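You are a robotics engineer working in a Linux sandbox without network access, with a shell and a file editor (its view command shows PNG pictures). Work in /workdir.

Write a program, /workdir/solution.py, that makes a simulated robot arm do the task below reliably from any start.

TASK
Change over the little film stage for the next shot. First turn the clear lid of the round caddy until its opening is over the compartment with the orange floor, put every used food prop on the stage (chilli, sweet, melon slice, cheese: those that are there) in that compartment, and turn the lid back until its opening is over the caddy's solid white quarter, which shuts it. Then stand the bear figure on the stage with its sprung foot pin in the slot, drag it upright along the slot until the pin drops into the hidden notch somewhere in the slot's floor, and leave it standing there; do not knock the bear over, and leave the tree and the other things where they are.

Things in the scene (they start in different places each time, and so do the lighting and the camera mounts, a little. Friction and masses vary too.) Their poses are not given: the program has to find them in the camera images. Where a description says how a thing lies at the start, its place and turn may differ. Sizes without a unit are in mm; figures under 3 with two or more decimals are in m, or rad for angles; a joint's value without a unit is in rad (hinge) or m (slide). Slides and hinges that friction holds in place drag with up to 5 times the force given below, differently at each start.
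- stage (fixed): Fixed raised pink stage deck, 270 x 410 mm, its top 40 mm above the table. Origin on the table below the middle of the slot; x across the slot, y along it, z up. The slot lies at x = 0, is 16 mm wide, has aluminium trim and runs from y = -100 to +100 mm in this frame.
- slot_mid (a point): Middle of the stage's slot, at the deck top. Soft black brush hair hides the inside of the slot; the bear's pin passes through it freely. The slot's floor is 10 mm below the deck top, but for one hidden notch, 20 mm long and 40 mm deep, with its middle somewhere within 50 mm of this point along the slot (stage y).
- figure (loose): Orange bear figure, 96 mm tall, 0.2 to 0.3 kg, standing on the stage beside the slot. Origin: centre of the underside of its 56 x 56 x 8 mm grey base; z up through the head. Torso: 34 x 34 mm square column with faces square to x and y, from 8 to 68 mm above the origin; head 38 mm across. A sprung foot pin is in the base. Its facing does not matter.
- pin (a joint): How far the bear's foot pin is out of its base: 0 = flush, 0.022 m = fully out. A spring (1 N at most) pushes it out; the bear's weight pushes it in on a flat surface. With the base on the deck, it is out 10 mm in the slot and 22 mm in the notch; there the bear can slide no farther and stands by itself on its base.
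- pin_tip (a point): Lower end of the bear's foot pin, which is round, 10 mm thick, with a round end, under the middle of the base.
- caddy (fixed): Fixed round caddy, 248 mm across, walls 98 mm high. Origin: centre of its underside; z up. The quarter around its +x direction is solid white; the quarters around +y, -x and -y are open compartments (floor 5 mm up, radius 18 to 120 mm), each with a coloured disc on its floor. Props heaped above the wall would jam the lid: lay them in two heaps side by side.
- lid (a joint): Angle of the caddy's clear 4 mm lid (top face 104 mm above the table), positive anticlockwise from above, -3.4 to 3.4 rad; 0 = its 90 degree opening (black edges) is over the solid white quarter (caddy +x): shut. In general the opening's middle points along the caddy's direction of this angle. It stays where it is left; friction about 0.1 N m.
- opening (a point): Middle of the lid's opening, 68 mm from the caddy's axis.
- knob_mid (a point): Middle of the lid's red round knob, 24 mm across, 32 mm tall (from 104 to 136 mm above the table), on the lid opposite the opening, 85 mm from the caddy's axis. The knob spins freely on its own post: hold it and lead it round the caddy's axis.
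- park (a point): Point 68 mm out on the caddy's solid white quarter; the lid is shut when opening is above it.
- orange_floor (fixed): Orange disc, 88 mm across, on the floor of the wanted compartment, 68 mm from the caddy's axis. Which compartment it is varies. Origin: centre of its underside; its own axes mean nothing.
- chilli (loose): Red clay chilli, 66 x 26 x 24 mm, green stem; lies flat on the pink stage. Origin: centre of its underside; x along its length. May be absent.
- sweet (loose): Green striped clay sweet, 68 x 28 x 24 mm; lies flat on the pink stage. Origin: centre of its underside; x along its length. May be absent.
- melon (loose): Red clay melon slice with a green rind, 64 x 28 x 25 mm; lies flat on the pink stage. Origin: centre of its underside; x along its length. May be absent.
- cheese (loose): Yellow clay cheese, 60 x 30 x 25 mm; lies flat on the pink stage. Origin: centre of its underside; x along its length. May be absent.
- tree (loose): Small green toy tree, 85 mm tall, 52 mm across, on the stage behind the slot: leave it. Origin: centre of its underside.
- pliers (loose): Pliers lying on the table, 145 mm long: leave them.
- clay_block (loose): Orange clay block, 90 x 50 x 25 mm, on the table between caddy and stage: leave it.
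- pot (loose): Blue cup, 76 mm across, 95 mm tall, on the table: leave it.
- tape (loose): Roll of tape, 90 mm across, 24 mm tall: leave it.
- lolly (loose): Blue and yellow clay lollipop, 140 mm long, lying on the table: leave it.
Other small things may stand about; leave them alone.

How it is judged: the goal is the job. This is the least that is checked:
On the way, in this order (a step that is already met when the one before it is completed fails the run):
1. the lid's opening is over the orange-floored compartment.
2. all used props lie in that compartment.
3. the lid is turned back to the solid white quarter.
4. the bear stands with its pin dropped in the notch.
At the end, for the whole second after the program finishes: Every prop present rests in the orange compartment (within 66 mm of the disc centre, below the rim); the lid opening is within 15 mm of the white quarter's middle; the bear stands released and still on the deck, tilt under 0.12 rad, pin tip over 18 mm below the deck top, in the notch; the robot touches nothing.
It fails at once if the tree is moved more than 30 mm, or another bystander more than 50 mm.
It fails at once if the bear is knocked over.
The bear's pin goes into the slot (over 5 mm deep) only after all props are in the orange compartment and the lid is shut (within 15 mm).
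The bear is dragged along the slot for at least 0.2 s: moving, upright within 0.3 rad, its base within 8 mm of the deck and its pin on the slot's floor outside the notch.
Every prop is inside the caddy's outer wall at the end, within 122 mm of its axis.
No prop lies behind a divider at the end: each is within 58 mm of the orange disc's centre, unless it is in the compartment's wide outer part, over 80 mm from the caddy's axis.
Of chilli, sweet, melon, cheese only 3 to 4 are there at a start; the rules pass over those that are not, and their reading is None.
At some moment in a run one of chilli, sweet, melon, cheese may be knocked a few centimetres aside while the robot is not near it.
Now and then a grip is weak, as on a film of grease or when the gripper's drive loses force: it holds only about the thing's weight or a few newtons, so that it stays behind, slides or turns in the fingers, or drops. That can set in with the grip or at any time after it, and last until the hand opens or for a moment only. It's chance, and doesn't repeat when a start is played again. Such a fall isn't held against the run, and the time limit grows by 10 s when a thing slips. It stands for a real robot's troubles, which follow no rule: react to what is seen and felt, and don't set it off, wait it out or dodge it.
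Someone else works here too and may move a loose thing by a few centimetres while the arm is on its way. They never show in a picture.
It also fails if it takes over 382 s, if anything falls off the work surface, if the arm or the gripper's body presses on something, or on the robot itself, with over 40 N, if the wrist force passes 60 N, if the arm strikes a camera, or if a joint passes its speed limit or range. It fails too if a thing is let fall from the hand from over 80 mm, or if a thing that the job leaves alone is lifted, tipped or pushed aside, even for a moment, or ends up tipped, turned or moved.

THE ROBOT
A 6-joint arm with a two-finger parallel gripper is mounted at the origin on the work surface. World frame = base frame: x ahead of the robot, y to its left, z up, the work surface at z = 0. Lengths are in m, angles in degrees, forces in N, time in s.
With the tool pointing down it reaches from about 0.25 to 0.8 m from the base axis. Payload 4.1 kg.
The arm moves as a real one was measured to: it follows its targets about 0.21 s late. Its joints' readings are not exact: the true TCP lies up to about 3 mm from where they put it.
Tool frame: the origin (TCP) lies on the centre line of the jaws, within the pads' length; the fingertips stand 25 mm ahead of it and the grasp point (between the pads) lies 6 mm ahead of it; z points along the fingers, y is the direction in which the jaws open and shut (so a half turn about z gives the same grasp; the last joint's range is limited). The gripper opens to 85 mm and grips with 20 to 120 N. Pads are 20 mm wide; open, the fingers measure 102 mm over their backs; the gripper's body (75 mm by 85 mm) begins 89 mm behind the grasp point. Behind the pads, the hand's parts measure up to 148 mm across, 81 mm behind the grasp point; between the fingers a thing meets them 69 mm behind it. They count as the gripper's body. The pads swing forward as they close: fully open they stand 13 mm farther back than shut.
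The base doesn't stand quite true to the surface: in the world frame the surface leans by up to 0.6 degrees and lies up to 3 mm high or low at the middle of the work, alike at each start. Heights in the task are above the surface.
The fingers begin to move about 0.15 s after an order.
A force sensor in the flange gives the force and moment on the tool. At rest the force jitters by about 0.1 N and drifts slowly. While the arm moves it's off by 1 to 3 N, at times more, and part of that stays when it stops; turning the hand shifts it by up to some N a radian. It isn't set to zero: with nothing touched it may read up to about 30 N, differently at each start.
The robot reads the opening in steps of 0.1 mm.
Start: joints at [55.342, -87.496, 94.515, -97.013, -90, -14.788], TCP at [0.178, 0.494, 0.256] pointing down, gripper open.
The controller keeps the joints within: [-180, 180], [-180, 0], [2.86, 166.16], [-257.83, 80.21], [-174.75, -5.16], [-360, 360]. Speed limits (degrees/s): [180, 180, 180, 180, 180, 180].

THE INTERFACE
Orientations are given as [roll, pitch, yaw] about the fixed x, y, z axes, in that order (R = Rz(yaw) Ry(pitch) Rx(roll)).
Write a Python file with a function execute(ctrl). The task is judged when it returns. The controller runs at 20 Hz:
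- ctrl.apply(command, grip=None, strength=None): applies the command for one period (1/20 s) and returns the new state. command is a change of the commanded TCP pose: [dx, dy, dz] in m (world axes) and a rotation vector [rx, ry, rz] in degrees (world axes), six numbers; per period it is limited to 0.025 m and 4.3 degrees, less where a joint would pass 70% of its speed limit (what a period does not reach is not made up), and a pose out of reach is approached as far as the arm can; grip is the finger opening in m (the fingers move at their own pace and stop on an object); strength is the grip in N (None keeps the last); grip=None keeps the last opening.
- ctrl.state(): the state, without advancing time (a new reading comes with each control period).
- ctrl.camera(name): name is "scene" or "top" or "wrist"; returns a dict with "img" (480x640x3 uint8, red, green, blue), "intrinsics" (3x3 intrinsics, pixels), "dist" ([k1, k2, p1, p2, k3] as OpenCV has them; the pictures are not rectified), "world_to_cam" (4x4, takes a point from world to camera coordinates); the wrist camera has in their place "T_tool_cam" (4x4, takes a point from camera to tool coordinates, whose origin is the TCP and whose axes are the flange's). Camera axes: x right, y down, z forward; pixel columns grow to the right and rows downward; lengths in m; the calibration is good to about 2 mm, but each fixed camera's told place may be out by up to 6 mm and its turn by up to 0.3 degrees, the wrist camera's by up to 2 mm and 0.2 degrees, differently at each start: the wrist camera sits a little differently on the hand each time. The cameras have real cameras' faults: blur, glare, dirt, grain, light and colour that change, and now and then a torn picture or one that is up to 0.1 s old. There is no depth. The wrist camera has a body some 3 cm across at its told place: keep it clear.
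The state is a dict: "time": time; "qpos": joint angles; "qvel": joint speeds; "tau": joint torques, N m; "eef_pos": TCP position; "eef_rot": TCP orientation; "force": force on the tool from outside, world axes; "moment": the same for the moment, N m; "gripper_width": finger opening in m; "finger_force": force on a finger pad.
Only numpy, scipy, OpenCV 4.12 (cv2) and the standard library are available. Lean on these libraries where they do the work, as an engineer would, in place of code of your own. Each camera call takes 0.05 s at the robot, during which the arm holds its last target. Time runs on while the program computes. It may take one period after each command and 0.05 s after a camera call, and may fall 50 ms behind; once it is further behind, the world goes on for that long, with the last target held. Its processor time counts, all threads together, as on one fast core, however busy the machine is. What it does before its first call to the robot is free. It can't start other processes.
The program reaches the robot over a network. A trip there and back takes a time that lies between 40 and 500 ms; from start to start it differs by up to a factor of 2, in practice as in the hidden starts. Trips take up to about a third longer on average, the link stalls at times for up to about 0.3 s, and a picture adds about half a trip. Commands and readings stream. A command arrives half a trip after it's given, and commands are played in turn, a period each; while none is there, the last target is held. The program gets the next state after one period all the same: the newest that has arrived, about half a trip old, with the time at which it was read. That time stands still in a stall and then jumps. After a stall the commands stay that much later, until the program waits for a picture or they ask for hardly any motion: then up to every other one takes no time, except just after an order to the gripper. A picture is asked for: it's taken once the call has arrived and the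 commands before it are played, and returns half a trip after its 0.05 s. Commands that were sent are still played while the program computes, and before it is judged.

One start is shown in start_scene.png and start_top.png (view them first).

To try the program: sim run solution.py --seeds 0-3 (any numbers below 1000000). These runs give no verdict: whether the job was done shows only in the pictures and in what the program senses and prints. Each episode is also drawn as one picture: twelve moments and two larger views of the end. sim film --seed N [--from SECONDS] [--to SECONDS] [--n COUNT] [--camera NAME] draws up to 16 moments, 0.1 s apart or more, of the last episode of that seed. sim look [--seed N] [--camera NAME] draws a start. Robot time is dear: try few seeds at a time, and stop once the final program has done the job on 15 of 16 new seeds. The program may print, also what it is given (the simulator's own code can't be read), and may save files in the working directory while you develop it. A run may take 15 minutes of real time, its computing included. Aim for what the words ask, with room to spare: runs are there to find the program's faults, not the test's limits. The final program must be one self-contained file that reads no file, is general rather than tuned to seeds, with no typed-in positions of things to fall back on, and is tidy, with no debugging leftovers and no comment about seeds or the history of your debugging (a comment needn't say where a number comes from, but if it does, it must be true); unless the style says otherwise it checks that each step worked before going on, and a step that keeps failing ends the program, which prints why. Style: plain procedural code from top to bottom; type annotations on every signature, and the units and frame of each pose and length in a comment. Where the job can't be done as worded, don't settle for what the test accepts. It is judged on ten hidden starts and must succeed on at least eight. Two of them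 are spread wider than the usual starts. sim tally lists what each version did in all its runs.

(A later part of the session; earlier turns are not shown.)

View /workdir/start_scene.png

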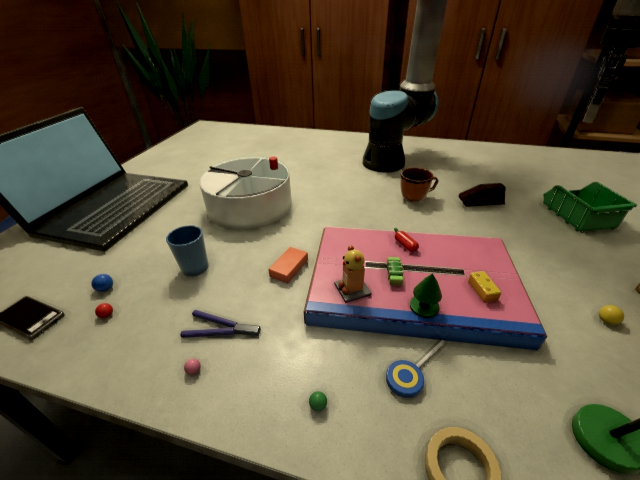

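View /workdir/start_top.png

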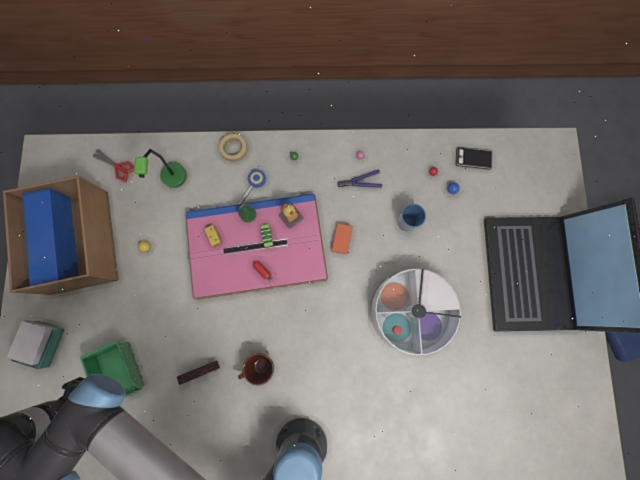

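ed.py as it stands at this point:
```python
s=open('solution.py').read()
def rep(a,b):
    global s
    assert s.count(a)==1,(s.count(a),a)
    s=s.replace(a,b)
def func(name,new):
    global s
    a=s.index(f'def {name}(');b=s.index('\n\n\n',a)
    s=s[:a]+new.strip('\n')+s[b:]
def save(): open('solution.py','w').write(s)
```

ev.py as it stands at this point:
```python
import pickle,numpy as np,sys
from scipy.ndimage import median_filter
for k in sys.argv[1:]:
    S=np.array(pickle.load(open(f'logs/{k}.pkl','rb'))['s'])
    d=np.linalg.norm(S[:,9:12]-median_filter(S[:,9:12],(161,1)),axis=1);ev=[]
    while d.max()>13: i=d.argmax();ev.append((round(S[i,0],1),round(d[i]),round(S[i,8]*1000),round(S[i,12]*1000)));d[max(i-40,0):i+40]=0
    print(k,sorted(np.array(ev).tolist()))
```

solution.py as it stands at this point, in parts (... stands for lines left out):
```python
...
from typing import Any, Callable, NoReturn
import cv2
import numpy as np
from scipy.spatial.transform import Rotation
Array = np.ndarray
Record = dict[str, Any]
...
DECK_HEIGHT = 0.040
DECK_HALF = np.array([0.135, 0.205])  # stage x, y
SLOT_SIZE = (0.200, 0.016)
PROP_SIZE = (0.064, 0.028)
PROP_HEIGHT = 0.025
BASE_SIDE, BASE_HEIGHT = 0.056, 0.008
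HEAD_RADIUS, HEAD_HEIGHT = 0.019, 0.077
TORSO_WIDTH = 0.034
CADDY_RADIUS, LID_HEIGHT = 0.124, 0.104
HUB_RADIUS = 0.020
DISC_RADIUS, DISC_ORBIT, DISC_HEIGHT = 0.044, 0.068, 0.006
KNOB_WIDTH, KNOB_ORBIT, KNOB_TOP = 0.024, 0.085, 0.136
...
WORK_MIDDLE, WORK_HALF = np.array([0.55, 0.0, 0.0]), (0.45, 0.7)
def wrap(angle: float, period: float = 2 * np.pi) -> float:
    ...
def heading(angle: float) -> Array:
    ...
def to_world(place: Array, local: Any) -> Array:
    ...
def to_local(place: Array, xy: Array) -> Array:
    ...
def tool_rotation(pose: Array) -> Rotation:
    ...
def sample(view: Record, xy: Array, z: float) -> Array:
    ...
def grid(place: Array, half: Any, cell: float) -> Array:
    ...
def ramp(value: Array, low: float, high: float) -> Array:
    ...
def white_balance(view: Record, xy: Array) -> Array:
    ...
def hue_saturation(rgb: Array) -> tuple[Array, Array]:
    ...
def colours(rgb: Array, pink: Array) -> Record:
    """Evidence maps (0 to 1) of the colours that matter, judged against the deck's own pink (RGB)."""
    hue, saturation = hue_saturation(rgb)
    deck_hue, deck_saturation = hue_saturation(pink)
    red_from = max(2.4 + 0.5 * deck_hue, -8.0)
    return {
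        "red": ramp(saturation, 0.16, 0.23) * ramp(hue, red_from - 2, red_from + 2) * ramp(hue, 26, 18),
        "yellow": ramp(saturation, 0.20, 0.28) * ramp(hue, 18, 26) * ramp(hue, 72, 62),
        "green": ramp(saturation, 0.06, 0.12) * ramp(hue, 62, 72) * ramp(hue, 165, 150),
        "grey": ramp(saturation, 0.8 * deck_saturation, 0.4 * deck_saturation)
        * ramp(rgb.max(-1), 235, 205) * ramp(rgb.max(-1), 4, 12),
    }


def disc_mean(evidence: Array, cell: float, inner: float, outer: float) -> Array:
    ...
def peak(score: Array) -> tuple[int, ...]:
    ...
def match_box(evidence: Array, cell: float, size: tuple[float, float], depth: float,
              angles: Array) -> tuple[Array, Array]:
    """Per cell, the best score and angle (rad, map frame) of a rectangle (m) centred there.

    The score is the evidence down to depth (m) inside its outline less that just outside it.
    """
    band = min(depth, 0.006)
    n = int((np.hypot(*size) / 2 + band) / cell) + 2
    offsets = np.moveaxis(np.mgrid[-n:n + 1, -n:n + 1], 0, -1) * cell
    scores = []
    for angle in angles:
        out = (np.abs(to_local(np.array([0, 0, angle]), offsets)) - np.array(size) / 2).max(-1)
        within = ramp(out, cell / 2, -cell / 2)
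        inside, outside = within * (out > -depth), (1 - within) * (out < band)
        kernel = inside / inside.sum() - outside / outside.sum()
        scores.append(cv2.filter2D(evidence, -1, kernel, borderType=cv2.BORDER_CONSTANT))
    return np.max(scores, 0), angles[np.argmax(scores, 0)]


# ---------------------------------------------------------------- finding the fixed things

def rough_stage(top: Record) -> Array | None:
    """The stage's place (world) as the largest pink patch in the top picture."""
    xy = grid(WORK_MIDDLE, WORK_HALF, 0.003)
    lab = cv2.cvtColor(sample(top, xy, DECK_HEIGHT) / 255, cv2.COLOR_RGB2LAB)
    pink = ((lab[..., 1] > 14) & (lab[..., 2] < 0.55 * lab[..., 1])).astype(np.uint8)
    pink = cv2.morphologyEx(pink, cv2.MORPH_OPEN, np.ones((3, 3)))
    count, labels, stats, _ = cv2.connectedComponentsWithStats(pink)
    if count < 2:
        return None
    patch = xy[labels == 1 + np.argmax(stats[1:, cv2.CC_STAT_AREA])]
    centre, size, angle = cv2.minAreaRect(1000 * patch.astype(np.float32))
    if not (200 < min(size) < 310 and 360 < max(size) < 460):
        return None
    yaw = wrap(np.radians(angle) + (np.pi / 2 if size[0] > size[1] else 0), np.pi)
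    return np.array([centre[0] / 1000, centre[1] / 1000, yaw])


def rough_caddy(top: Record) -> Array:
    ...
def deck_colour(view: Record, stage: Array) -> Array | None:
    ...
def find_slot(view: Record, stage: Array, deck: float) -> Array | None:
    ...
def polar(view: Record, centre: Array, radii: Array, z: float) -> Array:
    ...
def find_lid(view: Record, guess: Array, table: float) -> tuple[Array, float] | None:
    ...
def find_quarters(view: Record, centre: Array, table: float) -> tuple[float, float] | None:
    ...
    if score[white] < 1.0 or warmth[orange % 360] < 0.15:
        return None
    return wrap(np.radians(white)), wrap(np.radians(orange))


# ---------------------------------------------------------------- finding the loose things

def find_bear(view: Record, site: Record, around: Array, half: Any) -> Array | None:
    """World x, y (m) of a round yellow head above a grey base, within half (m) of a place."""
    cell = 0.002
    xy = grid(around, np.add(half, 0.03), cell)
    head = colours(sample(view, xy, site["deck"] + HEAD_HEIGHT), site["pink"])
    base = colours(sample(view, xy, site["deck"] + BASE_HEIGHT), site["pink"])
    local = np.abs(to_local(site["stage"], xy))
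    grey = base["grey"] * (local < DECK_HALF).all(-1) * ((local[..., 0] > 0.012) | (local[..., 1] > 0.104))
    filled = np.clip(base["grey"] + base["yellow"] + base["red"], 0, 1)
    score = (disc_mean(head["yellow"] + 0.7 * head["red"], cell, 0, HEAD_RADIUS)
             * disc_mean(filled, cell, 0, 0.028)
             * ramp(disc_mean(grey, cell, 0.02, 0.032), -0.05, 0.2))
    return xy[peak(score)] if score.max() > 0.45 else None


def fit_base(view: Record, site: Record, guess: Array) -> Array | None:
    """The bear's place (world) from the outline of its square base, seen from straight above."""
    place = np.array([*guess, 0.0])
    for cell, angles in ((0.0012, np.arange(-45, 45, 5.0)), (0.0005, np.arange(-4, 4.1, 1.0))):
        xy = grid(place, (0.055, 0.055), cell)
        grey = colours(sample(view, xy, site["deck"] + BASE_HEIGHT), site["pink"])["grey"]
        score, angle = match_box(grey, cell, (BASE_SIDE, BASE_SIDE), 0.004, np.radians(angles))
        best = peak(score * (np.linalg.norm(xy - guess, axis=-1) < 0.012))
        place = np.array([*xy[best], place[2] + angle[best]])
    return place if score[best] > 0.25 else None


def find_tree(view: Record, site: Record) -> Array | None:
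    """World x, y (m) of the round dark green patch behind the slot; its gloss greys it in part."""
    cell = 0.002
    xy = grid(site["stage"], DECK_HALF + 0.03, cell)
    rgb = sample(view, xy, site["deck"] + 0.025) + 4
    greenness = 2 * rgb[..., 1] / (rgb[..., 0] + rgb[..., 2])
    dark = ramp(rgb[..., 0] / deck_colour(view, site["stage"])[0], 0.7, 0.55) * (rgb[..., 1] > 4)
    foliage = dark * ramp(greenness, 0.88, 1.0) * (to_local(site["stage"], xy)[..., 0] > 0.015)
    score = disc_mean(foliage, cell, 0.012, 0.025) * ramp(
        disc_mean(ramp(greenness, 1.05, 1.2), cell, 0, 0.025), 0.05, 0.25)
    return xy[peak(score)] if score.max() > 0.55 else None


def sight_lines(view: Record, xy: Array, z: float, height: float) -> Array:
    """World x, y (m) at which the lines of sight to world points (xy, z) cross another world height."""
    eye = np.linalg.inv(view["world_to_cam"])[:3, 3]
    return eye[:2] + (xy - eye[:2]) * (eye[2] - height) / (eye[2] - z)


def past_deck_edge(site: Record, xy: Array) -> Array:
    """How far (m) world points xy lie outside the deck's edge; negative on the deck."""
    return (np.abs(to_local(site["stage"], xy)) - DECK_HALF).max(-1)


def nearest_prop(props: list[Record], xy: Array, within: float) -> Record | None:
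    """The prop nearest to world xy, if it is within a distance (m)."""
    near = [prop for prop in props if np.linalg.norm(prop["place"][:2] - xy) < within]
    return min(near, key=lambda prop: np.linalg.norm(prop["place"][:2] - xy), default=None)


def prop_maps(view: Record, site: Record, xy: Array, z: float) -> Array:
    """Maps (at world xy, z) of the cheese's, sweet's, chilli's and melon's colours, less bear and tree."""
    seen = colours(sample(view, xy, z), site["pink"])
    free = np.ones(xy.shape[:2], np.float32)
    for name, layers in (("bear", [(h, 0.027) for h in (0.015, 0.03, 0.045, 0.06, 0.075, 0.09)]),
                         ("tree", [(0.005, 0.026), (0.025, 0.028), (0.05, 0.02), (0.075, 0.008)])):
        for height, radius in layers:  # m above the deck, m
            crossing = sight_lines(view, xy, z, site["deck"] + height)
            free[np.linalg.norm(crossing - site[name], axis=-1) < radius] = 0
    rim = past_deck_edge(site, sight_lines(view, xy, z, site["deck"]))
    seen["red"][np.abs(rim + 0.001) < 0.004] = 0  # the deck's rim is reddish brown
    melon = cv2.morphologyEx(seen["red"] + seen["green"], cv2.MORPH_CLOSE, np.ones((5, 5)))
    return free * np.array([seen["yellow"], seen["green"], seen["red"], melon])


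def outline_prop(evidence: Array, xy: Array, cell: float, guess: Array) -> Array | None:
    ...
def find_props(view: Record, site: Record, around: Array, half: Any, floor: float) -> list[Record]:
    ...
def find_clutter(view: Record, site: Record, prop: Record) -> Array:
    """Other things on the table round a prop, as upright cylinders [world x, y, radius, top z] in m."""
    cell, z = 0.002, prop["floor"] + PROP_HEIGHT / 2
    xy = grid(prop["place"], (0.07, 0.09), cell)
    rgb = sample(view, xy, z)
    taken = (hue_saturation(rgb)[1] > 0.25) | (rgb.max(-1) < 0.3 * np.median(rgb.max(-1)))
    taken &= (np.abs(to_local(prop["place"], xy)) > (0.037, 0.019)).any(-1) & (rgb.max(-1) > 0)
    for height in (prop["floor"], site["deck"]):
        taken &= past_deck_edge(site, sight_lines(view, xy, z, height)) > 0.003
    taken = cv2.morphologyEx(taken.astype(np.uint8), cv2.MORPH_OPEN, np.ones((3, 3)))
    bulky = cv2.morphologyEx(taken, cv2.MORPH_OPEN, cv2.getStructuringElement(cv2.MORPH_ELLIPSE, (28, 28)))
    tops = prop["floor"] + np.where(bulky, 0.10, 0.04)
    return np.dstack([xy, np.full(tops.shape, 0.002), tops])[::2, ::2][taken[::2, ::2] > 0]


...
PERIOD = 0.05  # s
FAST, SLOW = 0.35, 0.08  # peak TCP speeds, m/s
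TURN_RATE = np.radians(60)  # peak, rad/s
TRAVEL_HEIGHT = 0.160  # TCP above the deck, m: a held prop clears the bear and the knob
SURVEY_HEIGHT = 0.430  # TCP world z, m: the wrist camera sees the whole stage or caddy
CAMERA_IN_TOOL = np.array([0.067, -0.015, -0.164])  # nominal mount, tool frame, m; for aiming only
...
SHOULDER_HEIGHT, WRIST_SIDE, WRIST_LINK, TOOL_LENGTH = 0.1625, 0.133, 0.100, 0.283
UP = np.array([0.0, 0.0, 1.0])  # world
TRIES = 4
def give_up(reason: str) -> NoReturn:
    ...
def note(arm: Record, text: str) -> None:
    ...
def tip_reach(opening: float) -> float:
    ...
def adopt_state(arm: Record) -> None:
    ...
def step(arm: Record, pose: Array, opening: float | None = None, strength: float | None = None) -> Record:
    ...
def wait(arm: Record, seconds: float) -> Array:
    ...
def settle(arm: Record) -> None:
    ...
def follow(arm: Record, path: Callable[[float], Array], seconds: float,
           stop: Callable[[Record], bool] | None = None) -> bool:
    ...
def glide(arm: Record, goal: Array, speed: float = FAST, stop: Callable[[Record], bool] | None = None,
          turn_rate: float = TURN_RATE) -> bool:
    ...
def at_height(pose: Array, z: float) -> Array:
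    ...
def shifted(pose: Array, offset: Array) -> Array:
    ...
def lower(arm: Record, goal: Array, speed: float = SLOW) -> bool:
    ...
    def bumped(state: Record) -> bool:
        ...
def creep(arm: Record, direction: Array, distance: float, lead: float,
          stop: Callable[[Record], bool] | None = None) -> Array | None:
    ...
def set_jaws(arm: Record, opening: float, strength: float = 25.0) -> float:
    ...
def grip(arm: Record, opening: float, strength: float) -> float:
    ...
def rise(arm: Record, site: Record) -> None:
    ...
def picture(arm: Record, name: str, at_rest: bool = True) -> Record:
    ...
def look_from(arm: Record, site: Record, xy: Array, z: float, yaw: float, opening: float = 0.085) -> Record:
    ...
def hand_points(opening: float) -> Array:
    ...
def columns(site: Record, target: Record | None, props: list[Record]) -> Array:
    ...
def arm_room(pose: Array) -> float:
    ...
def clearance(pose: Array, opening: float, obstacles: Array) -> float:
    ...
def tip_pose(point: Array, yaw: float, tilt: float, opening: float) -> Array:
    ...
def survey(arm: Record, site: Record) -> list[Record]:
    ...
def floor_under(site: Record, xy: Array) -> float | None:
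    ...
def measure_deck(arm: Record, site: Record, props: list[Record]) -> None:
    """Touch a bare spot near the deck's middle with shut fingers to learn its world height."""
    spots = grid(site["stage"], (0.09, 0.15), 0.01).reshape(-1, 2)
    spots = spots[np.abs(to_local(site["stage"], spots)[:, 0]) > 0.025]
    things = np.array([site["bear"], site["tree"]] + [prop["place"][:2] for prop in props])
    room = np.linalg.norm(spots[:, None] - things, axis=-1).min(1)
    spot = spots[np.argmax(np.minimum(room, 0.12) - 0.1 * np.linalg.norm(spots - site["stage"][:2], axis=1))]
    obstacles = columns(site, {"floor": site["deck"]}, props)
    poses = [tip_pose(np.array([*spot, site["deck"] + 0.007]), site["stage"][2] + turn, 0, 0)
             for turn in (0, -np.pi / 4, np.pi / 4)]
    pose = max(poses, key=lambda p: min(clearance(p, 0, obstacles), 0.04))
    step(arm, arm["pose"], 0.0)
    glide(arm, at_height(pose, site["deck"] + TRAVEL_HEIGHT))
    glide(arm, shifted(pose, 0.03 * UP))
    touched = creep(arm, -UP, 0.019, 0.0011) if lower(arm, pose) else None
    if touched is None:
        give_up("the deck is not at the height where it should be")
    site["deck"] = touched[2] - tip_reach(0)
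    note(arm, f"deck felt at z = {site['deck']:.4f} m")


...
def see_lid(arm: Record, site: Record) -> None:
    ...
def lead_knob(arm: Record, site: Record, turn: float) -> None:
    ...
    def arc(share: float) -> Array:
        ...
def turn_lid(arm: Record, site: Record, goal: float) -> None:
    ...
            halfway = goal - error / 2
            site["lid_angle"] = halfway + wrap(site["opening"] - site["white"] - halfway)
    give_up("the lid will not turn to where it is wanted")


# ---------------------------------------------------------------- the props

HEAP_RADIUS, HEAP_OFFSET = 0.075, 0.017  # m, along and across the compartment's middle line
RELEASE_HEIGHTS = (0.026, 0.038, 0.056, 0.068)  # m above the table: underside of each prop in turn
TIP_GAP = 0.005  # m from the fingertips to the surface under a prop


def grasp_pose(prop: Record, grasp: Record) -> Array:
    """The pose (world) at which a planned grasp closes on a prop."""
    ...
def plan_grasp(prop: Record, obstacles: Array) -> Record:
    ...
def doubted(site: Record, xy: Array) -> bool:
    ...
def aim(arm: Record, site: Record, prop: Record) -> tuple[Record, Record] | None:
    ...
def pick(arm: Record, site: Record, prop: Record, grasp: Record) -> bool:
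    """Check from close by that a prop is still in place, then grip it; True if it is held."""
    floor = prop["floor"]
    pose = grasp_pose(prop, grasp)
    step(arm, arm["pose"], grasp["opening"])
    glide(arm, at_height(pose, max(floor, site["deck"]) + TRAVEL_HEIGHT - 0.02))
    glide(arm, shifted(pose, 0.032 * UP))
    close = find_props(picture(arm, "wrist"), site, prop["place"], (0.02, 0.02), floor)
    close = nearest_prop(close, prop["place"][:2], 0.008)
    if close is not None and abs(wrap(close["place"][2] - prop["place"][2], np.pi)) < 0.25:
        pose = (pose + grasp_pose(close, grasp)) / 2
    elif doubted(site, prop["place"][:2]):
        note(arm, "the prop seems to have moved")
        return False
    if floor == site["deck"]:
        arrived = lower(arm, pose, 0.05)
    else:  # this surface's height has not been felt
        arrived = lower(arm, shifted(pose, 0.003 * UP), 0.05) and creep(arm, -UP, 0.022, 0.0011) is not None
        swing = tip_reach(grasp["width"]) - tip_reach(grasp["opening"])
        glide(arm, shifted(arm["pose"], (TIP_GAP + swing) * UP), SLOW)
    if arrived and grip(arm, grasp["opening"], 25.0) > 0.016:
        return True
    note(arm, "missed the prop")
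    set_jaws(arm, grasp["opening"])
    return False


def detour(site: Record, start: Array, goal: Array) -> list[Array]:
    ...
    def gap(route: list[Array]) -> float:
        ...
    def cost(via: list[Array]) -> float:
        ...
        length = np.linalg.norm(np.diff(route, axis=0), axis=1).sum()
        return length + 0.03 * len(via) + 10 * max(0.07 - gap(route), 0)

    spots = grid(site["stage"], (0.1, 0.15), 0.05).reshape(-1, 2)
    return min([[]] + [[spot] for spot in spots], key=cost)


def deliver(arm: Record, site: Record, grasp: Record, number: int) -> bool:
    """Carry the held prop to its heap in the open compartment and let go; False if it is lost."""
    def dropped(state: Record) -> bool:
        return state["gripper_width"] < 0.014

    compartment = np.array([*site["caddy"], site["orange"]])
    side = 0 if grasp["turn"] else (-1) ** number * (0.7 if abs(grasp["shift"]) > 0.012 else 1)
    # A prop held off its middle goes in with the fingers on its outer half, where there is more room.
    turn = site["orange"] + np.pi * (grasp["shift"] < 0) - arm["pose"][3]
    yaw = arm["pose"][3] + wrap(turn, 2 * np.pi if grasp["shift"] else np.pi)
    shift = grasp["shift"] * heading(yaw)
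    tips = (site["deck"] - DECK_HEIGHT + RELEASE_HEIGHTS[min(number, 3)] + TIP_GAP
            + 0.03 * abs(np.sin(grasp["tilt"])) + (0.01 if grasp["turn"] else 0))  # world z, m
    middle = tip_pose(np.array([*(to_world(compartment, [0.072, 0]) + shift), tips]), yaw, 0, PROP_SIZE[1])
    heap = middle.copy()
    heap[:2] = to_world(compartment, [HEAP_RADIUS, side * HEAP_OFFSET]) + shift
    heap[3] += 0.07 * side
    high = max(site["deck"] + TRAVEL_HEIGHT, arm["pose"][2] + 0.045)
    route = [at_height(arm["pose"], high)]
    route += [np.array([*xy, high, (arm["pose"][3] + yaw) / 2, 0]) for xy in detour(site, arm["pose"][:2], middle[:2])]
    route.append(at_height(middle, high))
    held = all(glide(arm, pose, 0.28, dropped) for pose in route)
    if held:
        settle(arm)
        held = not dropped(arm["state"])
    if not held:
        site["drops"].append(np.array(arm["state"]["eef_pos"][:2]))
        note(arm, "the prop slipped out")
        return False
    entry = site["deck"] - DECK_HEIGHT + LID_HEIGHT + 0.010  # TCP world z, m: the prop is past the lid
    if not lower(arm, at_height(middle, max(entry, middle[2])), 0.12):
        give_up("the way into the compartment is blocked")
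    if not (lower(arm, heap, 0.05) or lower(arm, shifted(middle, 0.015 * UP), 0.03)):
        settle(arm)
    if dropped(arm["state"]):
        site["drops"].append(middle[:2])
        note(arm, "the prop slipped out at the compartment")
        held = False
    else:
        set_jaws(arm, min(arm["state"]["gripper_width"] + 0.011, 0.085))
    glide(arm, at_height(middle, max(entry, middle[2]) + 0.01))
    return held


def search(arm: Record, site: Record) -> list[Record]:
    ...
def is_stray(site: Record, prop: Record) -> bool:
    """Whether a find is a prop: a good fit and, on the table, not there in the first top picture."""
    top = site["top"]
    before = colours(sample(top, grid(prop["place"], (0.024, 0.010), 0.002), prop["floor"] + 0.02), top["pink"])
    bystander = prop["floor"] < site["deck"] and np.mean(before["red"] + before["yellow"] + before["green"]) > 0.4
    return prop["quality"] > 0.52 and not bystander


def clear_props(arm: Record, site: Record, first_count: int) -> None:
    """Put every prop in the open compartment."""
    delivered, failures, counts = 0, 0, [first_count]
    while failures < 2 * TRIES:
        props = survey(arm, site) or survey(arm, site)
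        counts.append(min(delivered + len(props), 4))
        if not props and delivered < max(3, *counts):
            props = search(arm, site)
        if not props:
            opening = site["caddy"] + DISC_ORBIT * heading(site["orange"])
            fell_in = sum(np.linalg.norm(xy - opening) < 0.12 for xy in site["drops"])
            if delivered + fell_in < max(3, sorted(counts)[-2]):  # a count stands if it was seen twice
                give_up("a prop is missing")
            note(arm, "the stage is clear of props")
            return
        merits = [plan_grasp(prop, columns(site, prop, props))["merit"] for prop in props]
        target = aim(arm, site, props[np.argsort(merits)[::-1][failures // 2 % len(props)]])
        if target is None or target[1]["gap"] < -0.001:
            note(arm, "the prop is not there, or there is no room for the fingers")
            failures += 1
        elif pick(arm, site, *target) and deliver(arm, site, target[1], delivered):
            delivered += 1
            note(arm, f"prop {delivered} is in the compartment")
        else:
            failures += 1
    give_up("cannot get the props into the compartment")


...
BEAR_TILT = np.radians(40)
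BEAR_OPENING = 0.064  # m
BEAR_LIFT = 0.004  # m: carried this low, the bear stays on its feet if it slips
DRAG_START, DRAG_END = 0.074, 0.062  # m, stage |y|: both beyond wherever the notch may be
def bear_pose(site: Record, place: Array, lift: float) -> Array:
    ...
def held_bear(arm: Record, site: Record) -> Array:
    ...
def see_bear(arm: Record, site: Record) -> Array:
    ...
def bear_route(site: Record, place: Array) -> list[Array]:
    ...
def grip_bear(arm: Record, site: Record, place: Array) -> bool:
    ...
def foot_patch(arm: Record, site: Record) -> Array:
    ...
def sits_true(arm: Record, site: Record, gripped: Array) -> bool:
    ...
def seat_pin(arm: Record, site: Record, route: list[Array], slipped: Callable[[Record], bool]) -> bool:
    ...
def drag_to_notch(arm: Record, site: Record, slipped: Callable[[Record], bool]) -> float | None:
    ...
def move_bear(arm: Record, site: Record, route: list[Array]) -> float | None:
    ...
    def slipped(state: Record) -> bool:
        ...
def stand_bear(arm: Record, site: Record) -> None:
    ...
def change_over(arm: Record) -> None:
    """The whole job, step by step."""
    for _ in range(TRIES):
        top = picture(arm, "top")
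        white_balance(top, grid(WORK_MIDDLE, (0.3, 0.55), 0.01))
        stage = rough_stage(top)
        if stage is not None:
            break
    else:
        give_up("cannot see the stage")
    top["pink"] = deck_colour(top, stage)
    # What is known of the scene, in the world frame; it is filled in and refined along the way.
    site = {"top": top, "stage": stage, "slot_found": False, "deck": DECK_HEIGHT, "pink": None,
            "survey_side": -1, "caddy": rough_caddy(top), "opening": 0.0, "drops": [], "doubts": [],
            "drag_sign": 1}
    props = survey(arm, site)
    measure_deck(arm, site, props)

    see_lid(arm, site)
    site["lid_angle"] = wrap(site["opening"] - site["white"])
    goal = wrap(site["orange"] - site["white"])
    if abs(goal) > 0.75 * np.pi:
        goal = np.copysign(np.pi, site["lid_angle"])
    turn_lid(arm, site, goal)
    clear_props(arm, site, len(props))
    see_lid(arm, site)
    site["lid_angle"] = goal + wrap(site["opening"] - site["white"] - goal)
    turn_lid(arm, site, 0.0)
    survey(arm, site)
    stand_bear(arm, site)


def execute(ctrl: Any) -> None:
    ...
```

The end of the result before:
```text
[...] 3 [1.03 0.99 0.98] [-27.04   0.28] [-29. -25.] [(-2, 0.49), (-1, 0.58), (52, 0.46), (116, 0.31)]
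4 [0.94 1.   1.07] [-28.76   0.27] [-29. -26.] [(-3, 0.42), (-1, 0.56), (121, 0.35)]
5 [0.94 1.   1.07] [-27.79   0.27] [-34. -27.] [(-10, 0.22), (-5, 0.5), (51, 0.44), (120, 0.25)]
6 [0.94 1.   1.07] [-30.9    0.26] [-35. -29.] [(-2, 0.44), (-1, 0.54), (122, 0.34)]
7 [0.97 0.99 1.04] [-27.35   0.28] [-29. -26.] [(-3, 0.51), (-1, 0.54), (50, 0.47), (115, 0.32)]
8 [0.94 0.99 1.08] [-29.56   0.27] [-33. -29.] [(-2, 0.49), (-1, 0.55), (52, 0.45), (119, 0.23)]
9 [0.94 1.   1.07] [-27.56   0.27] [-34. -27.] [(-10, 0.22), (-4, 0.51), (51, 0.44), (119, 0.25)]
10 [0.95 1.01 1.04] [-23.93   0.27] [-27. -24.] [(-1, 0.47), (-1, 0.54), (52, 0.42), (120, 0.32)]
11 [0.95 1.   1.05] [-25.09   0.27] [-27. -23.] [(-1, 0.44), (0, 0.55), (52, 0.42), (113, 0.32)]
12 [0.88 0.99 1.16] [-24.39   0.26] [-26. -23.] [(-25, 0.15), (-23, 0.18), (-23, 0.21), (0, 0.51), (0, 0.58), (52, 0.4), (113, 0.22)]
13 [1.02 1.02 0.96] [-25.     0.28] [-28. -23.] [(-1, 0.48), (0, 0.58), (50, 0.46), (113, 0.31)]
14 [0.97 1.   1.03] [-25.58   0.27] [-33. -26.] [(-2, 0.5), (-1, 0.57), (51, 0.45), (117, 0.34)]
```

```bash
cd /workdir; cat > e5.py <<'E'
from ed import *
rep("red_from = max(2.4 + 0.5 * deck_hue, -8.0)","red_from = max(0.5 * deck_hue, -14.0)")
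rep("ramp(saturation, 0.16, 0.23) * ramp(hue, red_from - 2, red_from + 2)","ramp(saturation, 0.14, 0.21) * ramp(hue, red_from - 3, red_from + 3)")
rep('"yellow": ramp(saturation, 0.20, 0.28)','"yellow": ramp(saturation, 0.14, 0.22)')
save()
E
python3 e5.py; cat > reg.py <<'E'
import pickle,glob,sys
from solution import *
src=open('solution.py').read().replace("return xy[peak(score)] if score.max() > 0.45 else None","return xy[peak(score)],score.max(),(score*(np.linalg.norm(xy-xy[peak(score)],axis=-1)>.05)).max()").replace("return xy[peak(score)] if score.max() > 0.55 else None","return xy[peak(score)],score.max(),(score*(np.linalg.norm(xy-xy[peak(score)],axis=-1)>.05)).max()").replace("return place if score[best] > 0.25 else None","return place,score[best]");G={};exec(src,G)
for k in (map(int,sys.argv[1:]) if sys.argv[1:] else range(len(glob.glob('logs/*')))):
    L=pickle.load(open(f'logs/{k}.pkl','rb'));o=[];g=np.ones(3,np.float32);B=[];T=[];F=[];Q=[];C=[];last=None
    top=L['v'][0];top['img']=top['img'].astype(np.float32);white_balance(top,grid(WORK_MIDDLE,(0.3,0.55),0.01));rs=rough_stage(top);rc=rough_caddy(top)
    for v in L['v'][2:]:
        v['img']=v['img'].astype(np.float32);st=v['site']
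        if 'bear' not in st: continue
        if 'survey' in v['who']:
            beside=grid(st['stage'],(0.12,0.4),0.01);g=white_balance(v,beside[:,past_deck_edge(st,beside[12])>0.03])
        else: v['img']*=g
        pk=deck_colour(v,st['stage']);last=pk if pk is not None else last if last is not None else st['pink'];st['pink']=last
        if 'survey' in v['who']:
            P=find_props(v,st,st['stage'],DECK_HALF,st['deck']);o.append(len(P));Q+=[p['quality'] for p in P]
            B.append(G['find_bear'](v,st,st['stage'],DECK_HALF)[1:]);T.append(G['find_tree'](v,st)[1:])
        if 'see_bear' in v['who']:
            h=G['find_bear'](v,st,np.array([*st['bear'],0]),(.06,.06));f=G['fit_base'](v,st,h[0]);F.append((round(float(f[1]),2),round(1000*np.linalg.norm(f[0][:2]-h[0]))))
        if 'grip_bear' in v['who']:
            h=G['find_bear'](v,st,np.array([*st['bear'],0]),(.03,.03));F.append(('g',round(float(h[1]),2),round(1000*np.linalg.norm(st['bear']-h[0]))))
        if v['who'].startswith('pick'):
            s=np.linalg.inv(v['world_to_cam'])@np.linalg.inv(v['T_tool_cam']);P=find_props(v,st,np.array([*s[:2,3],0]),(.025,.025),s[2,3]-.062);C.append(round(P[0]['quality'],2) if P else None)
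        if 'see_lid' in v['who'] and not o and last is not None and 'white' in st:
            q=find_quarters(v,st['caddy'],st['deck']-.04);assert abs(wrap(q[1]-st['orange']))<.04,(q,st['orange'])
    B,T=np.array(B),np.array(T)
    print(k,'top',np.round(1000*np.array([np.linalg.norm(rs[:2]-st['stage'][:2]),np.linalg.norm(rc-st['caddy'])])),o,'q %.2f bear %.2f/%.2f tree %.2f/%.2f'%(min(Q),B[:,0].min(),B[:,1].max(),T[:,0].min(),T[:,1].max()),C,F)
E
python3 reg.py
```

```text
0 top [1. 2.] [4, 3, 2, 1, 0, 0, 0] q 0.77 bear 0.87/0.14 tree 0.96/0.09 [0.75, 0.85, 0.72, 0.81] [(0.42, 2), ('g', 0.89, 2), (0.42, 1)]
1 top [7. 2.] [2, 1, 0, 0, 0, 0, 0] q 0.82 bear 0.93/0.19 tree 0.97/0.05 [0.78, 0.85, 0.73] [(0.66, 1), ('g', 0.93, 0), (0.5, 0)]
2 top [9. 2.] [3, 2, 1, 0, 0, 0] q 0.54 bear 0.94/0.20 tree 0.99/0.27 [0.78, 0.78, 0.74] [(0.62, 1), ('g', 0.91, 0), (0.47, 1)]
3 top [7. 2.] [4, 3, 2, 1, 1, 0, 1] q 0.39 bear 0.94/0.15 tree 0.95/0.04 [0.81, 0.78, 0.87, 0.85] [(0.63, 2), ('g', 0.94, 2), (0.51, 0)]
4 top [8. 4.] [3, 2, 1, 0, 0, 0] q 0.67 bear 0.94/0.31 tree 0.98/0.36 [0.88, 0.77, 0.86] [(0.59, 0), ('g', 0.94, 2), (0.56, 1), ('g', 0.96, 0), (0.45, 1)]
Traceback (most recent call last):
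  File "/workdir/reg.py", line 26, in <module>
    print(k,'top',np.round(1000*np.array([np.linalg.norm(rs[:2]-st['stage'][:2]),np.linalg.norm(rc-st['caddy'])])),o,'q %.2f bear %.2f/%.2f tree %.2f/%.2f'%(min(Q),B[:,0].min(),B[:,1].max(),T[:,0].min(),T[:,1].max()),C,F)
                                                         ~~^^^^
TypeError: 'NoneType' object is not subscriptable
```

```bash
cd /workdir; cat > t7.py <<'E'
import pickle,glob
from solution import *
out=[]
for k in (5,9,12,3,0,13):
    top=pickle.load(open(f'logs/{k}.pkl','rb'))['v'][0];top['img']=top['img'].astype(np.float32);print(white_balance(top,grid(WORK_MIDDLE,(0.3,0.55),0.01)),rough_stage(top))
    rgb=sample(top,grid(WORK_MIDDLE,(.3,.6),.003),.04);lab=cv2.cvtColor(rgb/255,cv2.COLOR_RGB2LAB);h,s=hue_saturation(rgb)
    out.append(np.hstack([rgb,np.stack([(lab[...,1]>14)&(lab[...,2]<.55*lab[...,1]),(h>-60)&(h<-8)&(s>.1),0*h],-1)*255]))
L=pickle.load(open(f'logs/3.pkl','rb'));vs=[v for v in L['v'] if 'survey' in v['who']]
for v in (vs[5],vs[7]):
    v['img']=v['img'].astype(np.float32);st=v['site'];beside=grid(st['stage'],(0.12,0.4),0.01);white_balance(v,beside[:,past_deck_edge(st,beside[12])>0.03]);st['pink']=deck_colour(v,st['stage'])
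    print([to_local(st['stage'],p['place'][:2]) for p in find_props(v,st,st['stage'],DECK_HALF,st['deck'])])
    xy=grid(st['stage'],(.15,.3),.0015);rgb=sample(v,xy,.047);m=prop_maps(v,st,xy,.047);out.append(np.hstack([rgb,np.stack([m[2],m[1],m[3]],-1)*255]))
cv2.imwrite('m.png',np.hstack([np.vstack(out[:4]),np.vstack(out[4:])]).clip(0,255).astype(np.uint8)[...,::-1])
E
python3 t7.py
```

View /workdir/m.png

```text
[0.9816134 0.9970981 1.0191542] None
[0.9816134 0.9970981 1.0191542] None
[0.9786271 1.0130358 1.0091462] [0.56479102 0.17935727 0.02499479]
[0.9538389 0.9989368 1.0525267] [0.54377325 0.21322804 0.19448012]
[0.96479833 1.0010463  1.035238  ] [ 0.53632605  0.20937579 -0.10673563]
[0.9717929 1.0039425 1.025907 ] [0.4516496  0.1949458  0.22879884]
[array([ 0.00027924, -0.06082697])]
[array([ 0.00022912, -0.06071957])]
```

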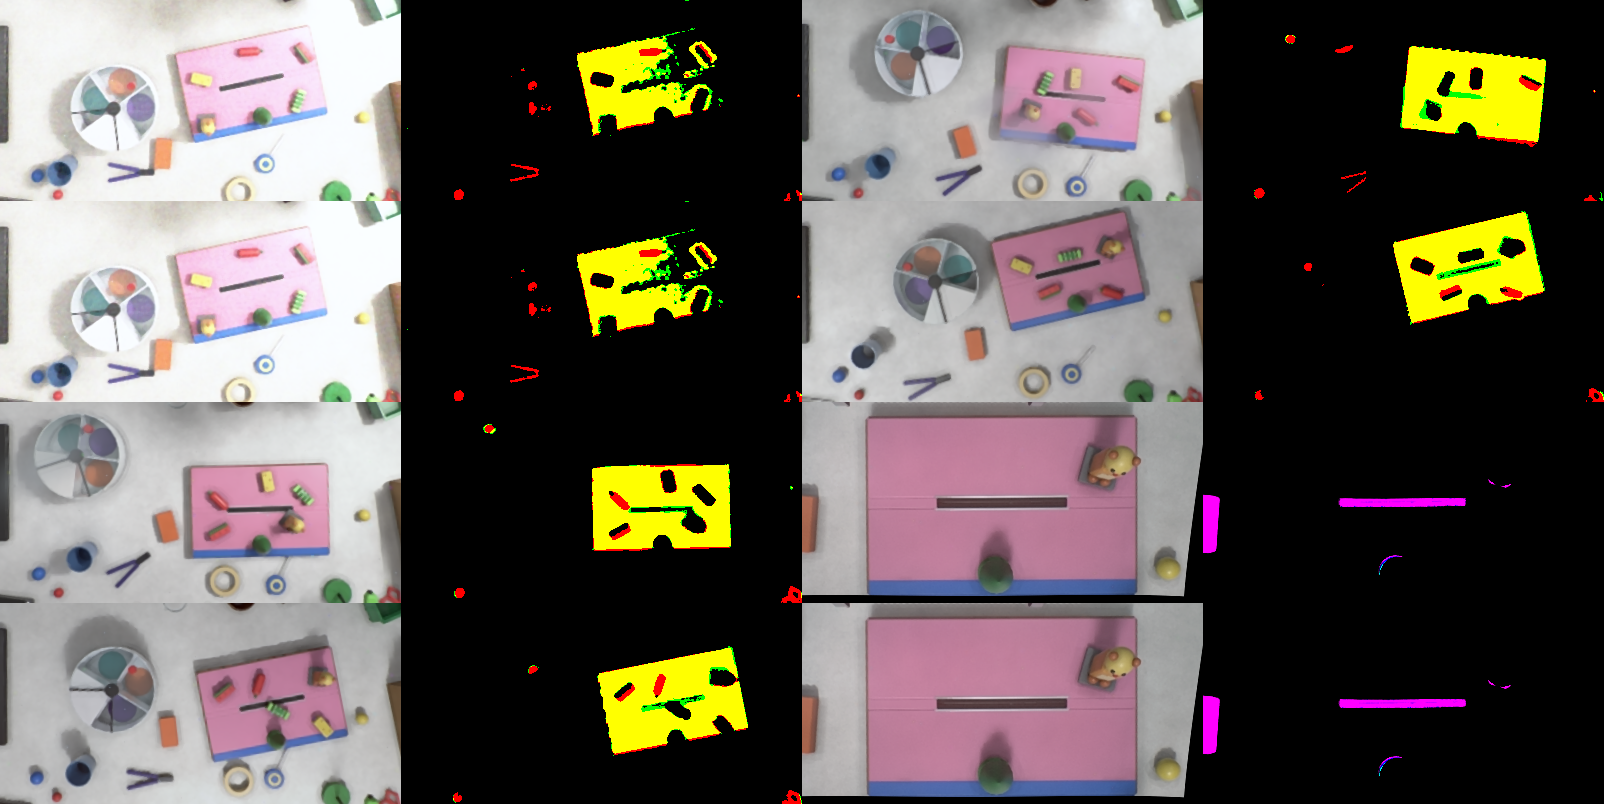

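```bash
cd /workdir; cat > e6.py <<'E'
from ed import *
func('rough_stage','''
def rough_stage(top: Record) -> Array | None:
    """The stage's place (world), roughly: a pink rectangle in the top picture."""
    cell, stripe = 0.005, 0.02  # m; a blue stripe runs along the deck's far edge
    xy = grid(WORK_MIDDLE, WORK_HALF, cell)
    hue, saturation = hue_saturation(cv2.GaussianBlur(sample(top, xy, DECK_HEIGHT), (0, 0), 0.7))
    pink = ramp(saturation, 0.03, 0.08) * ramp(hue, -80, -70) * ramp(hue, 10, 0)
    size = (2 * DECK_HALF[0] - stripe, 2 * DECK_HALF[1])
    score, angle = match_box(pink, cell, size, 1.0, np.radians(np.arange(-60, 61, 2.0)))
    best = peak(score)
    return np.array([*(xy[best] + stripe / 2 * heading(angle[best])), angle[best]]) if score[best] > 0.3 else None
''')
rep("band = min(depth, 0.006)","band = min(depth, 4 * cell)") if 0 else None
rep("    band = min(depth, 0.006)\n","    band = min(depth, max(0.006, 3 * cell))\n")
rep('''    seen = colours(sample(view, xy, z), site["pink"])
''','''    rgb = sample(view, xy, z)
    seen = colours(rgb, site["pink"])
''')
rep('''    rim = past_deck_edge(site, sight_lines(view, xy, z, site["deck"]))
    seen["red"][np.abs(rim + 0.001) < 0.004] = 0  # the deck's rim is reddish brown
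''','''    # The deck's brown rim, and the slot's dark hair in some lights, have a reddish hue.
    on_deck = sight_lines(view, xy, z, site["deck"])
    seen["red"][np.abs(past_deck_edge(site, on_deck) + 0.001) < 0.004] = 0
    in_slot = (np.abs(to_local(site["stage"], on_deck)) < (0.013, 0.105)).all(-1)
    seen["red"][in_slot & (rgb[..., 0] < 0.65 * site["pink"][0])] = 0
''')
rep("0.019, 0.0011)","0.018, 0.0009)")
rep('site["deck"] + 0.007]), site["stage"][2] + turn','site["deck"] + 0.006]), site["stage"][2] + turn')
rep("lower(arm, shifted(pose, 0.003 * UP), 0.05) and creep(arm, -UP, 0.022, 0.0011)","lower(arm, pose, 0.05) and creep(arm, -UP, 0.019, 0.0008)")
rep('''def deliver(arm: Record, site: Record, grasp: Record, number: int) -> bool:
    """Carry the held prop to its heap in the open compartment and let go; False if it is lost."""''','''def falls_near_opening(site: Record) -> int:
    """How many props have slipped so near the open compartment that they may lie in it."""
    opening = site["caddy"] + DISC_ORBIT * heading(site["orange"])
    return sum(np.linalg.norm(xy - opening) < 0.12 for xy in site["drops"])


def deliver(arm: Record, site: Record, grasp: Record, number: int) -> bool:
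    """Carry the held prop to its heap, after a number of others, and let go; False if it is lost."""''')
rep('''    tips = (site["deck"] - DECK_HEIGHT + RELEASE_HEIGHTS[min(number, 3)] + TIP_GAP
''','''    release = RELEASE_HEIGHTS[min(number + falls_near_opening(site), 3)]
    tips = (site["deck"] - DECK_HEIGHT + release + TIP_GAP
''')
func('clear_props','''
def props_left(arm: Record, site: Record, dismissed: list[Record]) -> list[Record]:
    """The props on the stage, bar faint finds that a closer look has dismissed; none takes two views."""
    for _ in range(2):
        props = [prop for prop in survey(arm, site)
                 if prop["quality"] > 0.6 or nearest_prop(dismissed, prop["place"][:2], 0.04) is None]
        if props:
            break
    return props


def clear_props(arm: Record, site: Record, first_seen: list[Record]) -> None:
    """Put every prop in the open compartment."""
    delivered, failures, dismissed = 0, 0, []
    counts = [sum(prop["quality"] > 0.5 for prop in first_seen)]
    while delivered < MOST_PROPS:
        if failures > 2 * TRIES:
            give_up("cannot get the props into the compartment")
        props = props_left(arm, site, dismissed)
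        counts.append(delivered + sum(prop["quality"] > 0.5 for prop in props))
        if not props and delivered < max(FEWEST_PROPS, *counts):
            props = search(arm, site)
        if not props:
            confirmed = np.clip(sorted(counts)[-2], FEWEST_PROPS, MOST_PROPS)  # seen at least twice
            if delivered + falls_near_opening(site) < confirmed:
                give_up("a prop is missing")
            break
        merits = [plan_grasp(prop, columns(site, prop, props))["merit"] for prop in props]
        chosen = props[np.argsort(merits)[::-1][failures // 2 % len(props)]]
        prop, grasp = aim(arm, site, chosen) or (None, None)
        if prop is None:
            note(arm, "no prop there on a closer look")
            dismissed.append(chosen)
        elif grasp["gap"] < -0.001:
            note(arm, "no room for the fingers")
        elif pick(arm, site, prop, grasp) and deliver(arm, site, grasp, delivered):
            delivered += 1
            note(arm, f"prop {delivered} is in the compartment")
            continue
        failures += 1
    note(arm, "the stage is clear of props")
''')
rep("clear_props(arm, site, len(props))","clear_props(arm, site, props)")
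rep("HEAP_RADIUS, HEAP_OFFSET =","FEWEST_PROPS, MOST_PROPS = 3, 4\nHEAP_RADIUS, HEAP_OFFSET =")
save()
E
python3 e6.py; python3 reg.py;  python3 - <<'E'
import pickle,time
from solution import *
def cv(v): return dict(img=cv2.medianBlur(v['img'],3).astype(np.float32),intrinsics=v['K'],dist=v['dist'],world_to_cam=v['T'])
top=cv(pickle.load(open('/workdir/d/ex1.pkl','rb'))[0]);t=time.process_time();white_balance(top,grid(WORK_MIDDLE,(0.3,0.55),0.01));print(rough_stage(top),time.process_time()-t)
E
```

```text
0 top [9. 2.] [4, 3, 2, 1, 0, 0, 0] q 0.77 bear 0.87/0.14 tree 0.96/0.09 [0.75, 0.82, 0.74, 0.81] [(0.42, 2), ('g', 0.89, 2), (0.42, 1)]
1 top [25.  2.] [2, 1, 0, 0, 0, 0, 0] q 0.82 bear 0.93/0.19 tree 0.97/0.05 [0.78, 0.85, 0.73] [(0.66, 1), ('g', 0.93, 0), (0.5, 0)]
2 top [2. 2.] [3, 2, 1, 0, 0, 0] q 0.54 bear 0.94/0.20 tree 0.99/0.27 [0.8, 0.78, 0.74] [(0.62, 1), ('g', 0.91, 0), (0.47, 1)]
3 top [6. 2.] [4, 3, 2, 1, 0, 0, 0] q 0.70 bear 0.94/0.15 tree 0.95/0.04 [0.81, 0.78, 0.87, 0.85] [(0.63, 2), ('g', 0.94, 2), (0.51, 0)]
4 top [1. 4.] [3, 2, 1, 0, 0, 0] q 0.67 bear 0.94/0.31 tree 0.98/0.36 [0.88, 0.77, 0.86] [(0.59, 0), ('g', 0.94, 2), (0.56, 1), ('g', 0.96, 0), (0.45, 1)]
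5 top [4. 4.] [4, 3, 2, 1, 0, 0, 0] q 0.72 bear 0.93/0.26 tree 0.98/0.42 [0.83, 0.73, 0.79, 0.83] [(0.61, 0), ('g', 0.51, 11), (0.61, 1), ('g', 0.51, 11), (0.61, 1), ('g', 0.51, 11), (0.61, 1), ('g', 0.51, 11), (0.61, 1), ('g', 0.51, 11), (0.61, 1)]
6 top [7. 7.] [3, 2, 1, 0, 0, 0] q 0.80 bear 0.94/0.08 tree 0.99/0.18 [0.81, 0.85, 0.86] [(0.6, 1), ('g', 0.95, 0), (0.48, 1)]
7 top [ 5. 12.] [4, 3, 2, 1, 0, 0, 0] q 0.77 bear 0.94/0.14 tree 0.97/0.08 [0.79, 0.72, 0.82, 0.84] [(0.63, 2), ('g', 0.95, 0), (0.5, 1)]
8 top [7. 3.] [4, 3, 2, 1, 0, 0, 0] q 0.67 bear 0.94/0.13 tree 0.99/0.29 [0.88, 0.83, 0.82, 0.79] [(0.63, 0), ('g', 0.94, 3), (0.46, 1)]
9 top [4. 4.] [4, 3, 2, 1, 0, 0, 0] q 0.73 bear 0.93/0.26 tree 0.99/0.42 [0.83, 0.79, 0.73, 0.83] [(0.61, 0), ('g', 0.52, 11), (0.36, 8), ('g', 0.52, 16), (0.36, 4), ('g', 0.51, 16), (0.47, 1)]
10 top [ 3. 12.] [4, 3, 2, 1, 0, 0, 0, 0, 0, 0, 0] q 0.73 bear 0.95/0.43 tree 0.99/0.09 [0.79, 0.74, 0.83, 0.85, 0.82, 0.75] [(0.63, 2), ('g', 0.93, 0), (0.49, 0)]
11 top [6. 9.] [4, 3, 2, 1, 0, 0, 0, 0, 0] q 0.77 bear 0.95/0.22 tree 0.99/0.21 [0.84, 0.77, 0.83, 0.66, 0.86] [(0.57, 1), ('g', 0.94, 3), (0.45, 1)]
12 top [11. 11.] [4, 3, 2, 1, 0, 0, 0, 0, 0, 0, 0, 0] q 0.76 bear 0.95/0.15 tree 0.99/0.25 [0.75, 0.78, 0.85, 0.75] []
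13 top [6. 1.] [4, 3, 2, 2, 1, 0, 0, 0] q 0.78 bear 0.94/0.15 tree 0.98/0.10 [0.83, 0.85, 0.79, 0.78, 0.79] [(0.6, 2), ('g', 0.94, 2), (0.5, 1)]
14 top [9. 5.] [4, 3, 2, 1, 0, 0, 0] q 0.66 bear 0.93/0.16 tree 0.98/0.15 [0.79, 0.79, 0.81, 0.85] [(0.65, 1), ('g', 0.94, 0), (0.66, 0), ('g', 0.94, 0), (0.5, 0)]
[ 0.53978148  0.05292088 -0.20943951] 0.26532071999999995
```

```bash
cd /workdir; cat > e7.py <<'E'
from ed import *
rep('''        score, angle = match_box(grey, cell''','''        grey[over_slot(site, xy)] = 0.5  # grey too, so it says nothing either way
        score, angle = match_box(grey, cell''')
rep("axis=-1) < 0.012))","axis=-1) < 0.010))")
rep('''    in_slot = (np.abs(to_local(site["stage"], on_deck)) < (0.013, 0.105)).all(-1)
    seen["red"][in_slot &''','''    seen["red"][over_slot(site, on_deck) &''')
rep('''    local = np.abs(to_local(site["stage"], xy))
    grey = base["grey"] * (local < DECK_HALF).all(-1) * ((local[..., 0] > 0.012) | (local[..., 1] > 0.104))
''','''    grey = base["grey"] * (past_deck_edge(site, xy) < 0) * ~over_slot(site, xy)
''')
rep('''def past_deck_edge(site: Record, xy: Array) -> Array:
    """How far (m) world points xy lie outside the deck's edge; negative on the deck."""
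    return (np.abs(to_local(site["stage"], xy)) - DECK_HALF).max(-1)


''','')
rep('''def find_bear(''','''def past_deck_edge(site: Record, xy: Array) -> Array:
    """How far (m) world points xy lie outside the deck's edge; negative on the deck."""
    return (np.abs(to_local(site["stage"], xy)) - DECK_HALF).max(-1)


def over_slot(site: Record, xy: Array) -> Array:
    """Which world points xy (m) lie over the slot or its trim."""
    return (np.abs(to_local(site["stage"], xy)) < np.array(SLOT_SIZE[::-1]) / 2 + 0.005).all(-1)


def find_bear(''')
rep("if score.max() > 0.45 else None","if score.max() > 0.6 else None")
rep("return place if score[best] > 0.25 else None","return place if score[best] > 0.2 else None")
save()
E
python3 e7.py; sed -i 's/score.max() > 0.45/score.max() > 0.6/; s/score\[best\] > 0.25/score[best] > 0.2/' reg.py; python3 reg.py 0 1 9 4; python3 - <<'E'
import pickle
from solution import *
L=pickle.load(open('/workdir/logs/1.pkl','rb'));top=L['v'][0];top['img']=top['img'].astype(np.float32);white_balance(top,grid(WORK_MIDDLE,(0.3,0.55),0.01));print(rough_stage(top),L['v'][5]['site']['stage'])
rgb=sample(top,grid(WORK_MIDDLE,(.3,.6),.003),.04);hue,saturation=hue_saturation(rgb);pink = ramp(saturation, 0.03, 0.08) * ramp(hue, -80, -70) * ramp(hue, 10, 0)
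cv2.imwrite('/workdir/m.png',np.hstack([rgb[...,::-1],255*np.dstack([pink]*3)]).clip(0,255).astype(np.uint8))
E
```

View /workdir/m.png

```text
0 top [9. 2.] [4, 3, 2, 1, 0, 0, 0] q 0.77 bear 0.87/0.14 tree 0.96/0.09 [0.75, 0.82, 0.74, 0.81] [(0.42, 2), ('g', 0.89, 2), (0.47, 1)]
1 top [25.  2.] [2, 1, 0, 0, 0, 0, 0] q 0.82 bear 0.93/0.19 tree 0.97/0.05 [0.78, 0.85, 0.73] [(0.66, 1), ('g', 0.93, 0), (0.55, 0)]
9 top [4. 4.] [4, 3, 2, 1, 0, 0, 0] q 0.73 bear 0.93/0.26 tree 0.99/0.42 [0.83, 0.79, 0.73, 0.83] [(0.61, 0), ('g', 0.52, 11), (0.31, 4), ('g', 0.49, 18), (0.35, 2), ('g', 0.48, 18), (0.51, 1)]
4 top [1. 4.] [3, 2, 1, 0, 0, 0] q 0.67 bear 0.94/0.31 tree 0.98/0.36 [0.88, 0.77, 0.86] [(0.59, 0), ('g', 0.94, 2), (0.52, 1), ('g', 0.96, 0), (0.5, 1)]
[0.56490268 0.14639173 0.13962634] [0.56264646 0.17097369 0.1407362 ]
```

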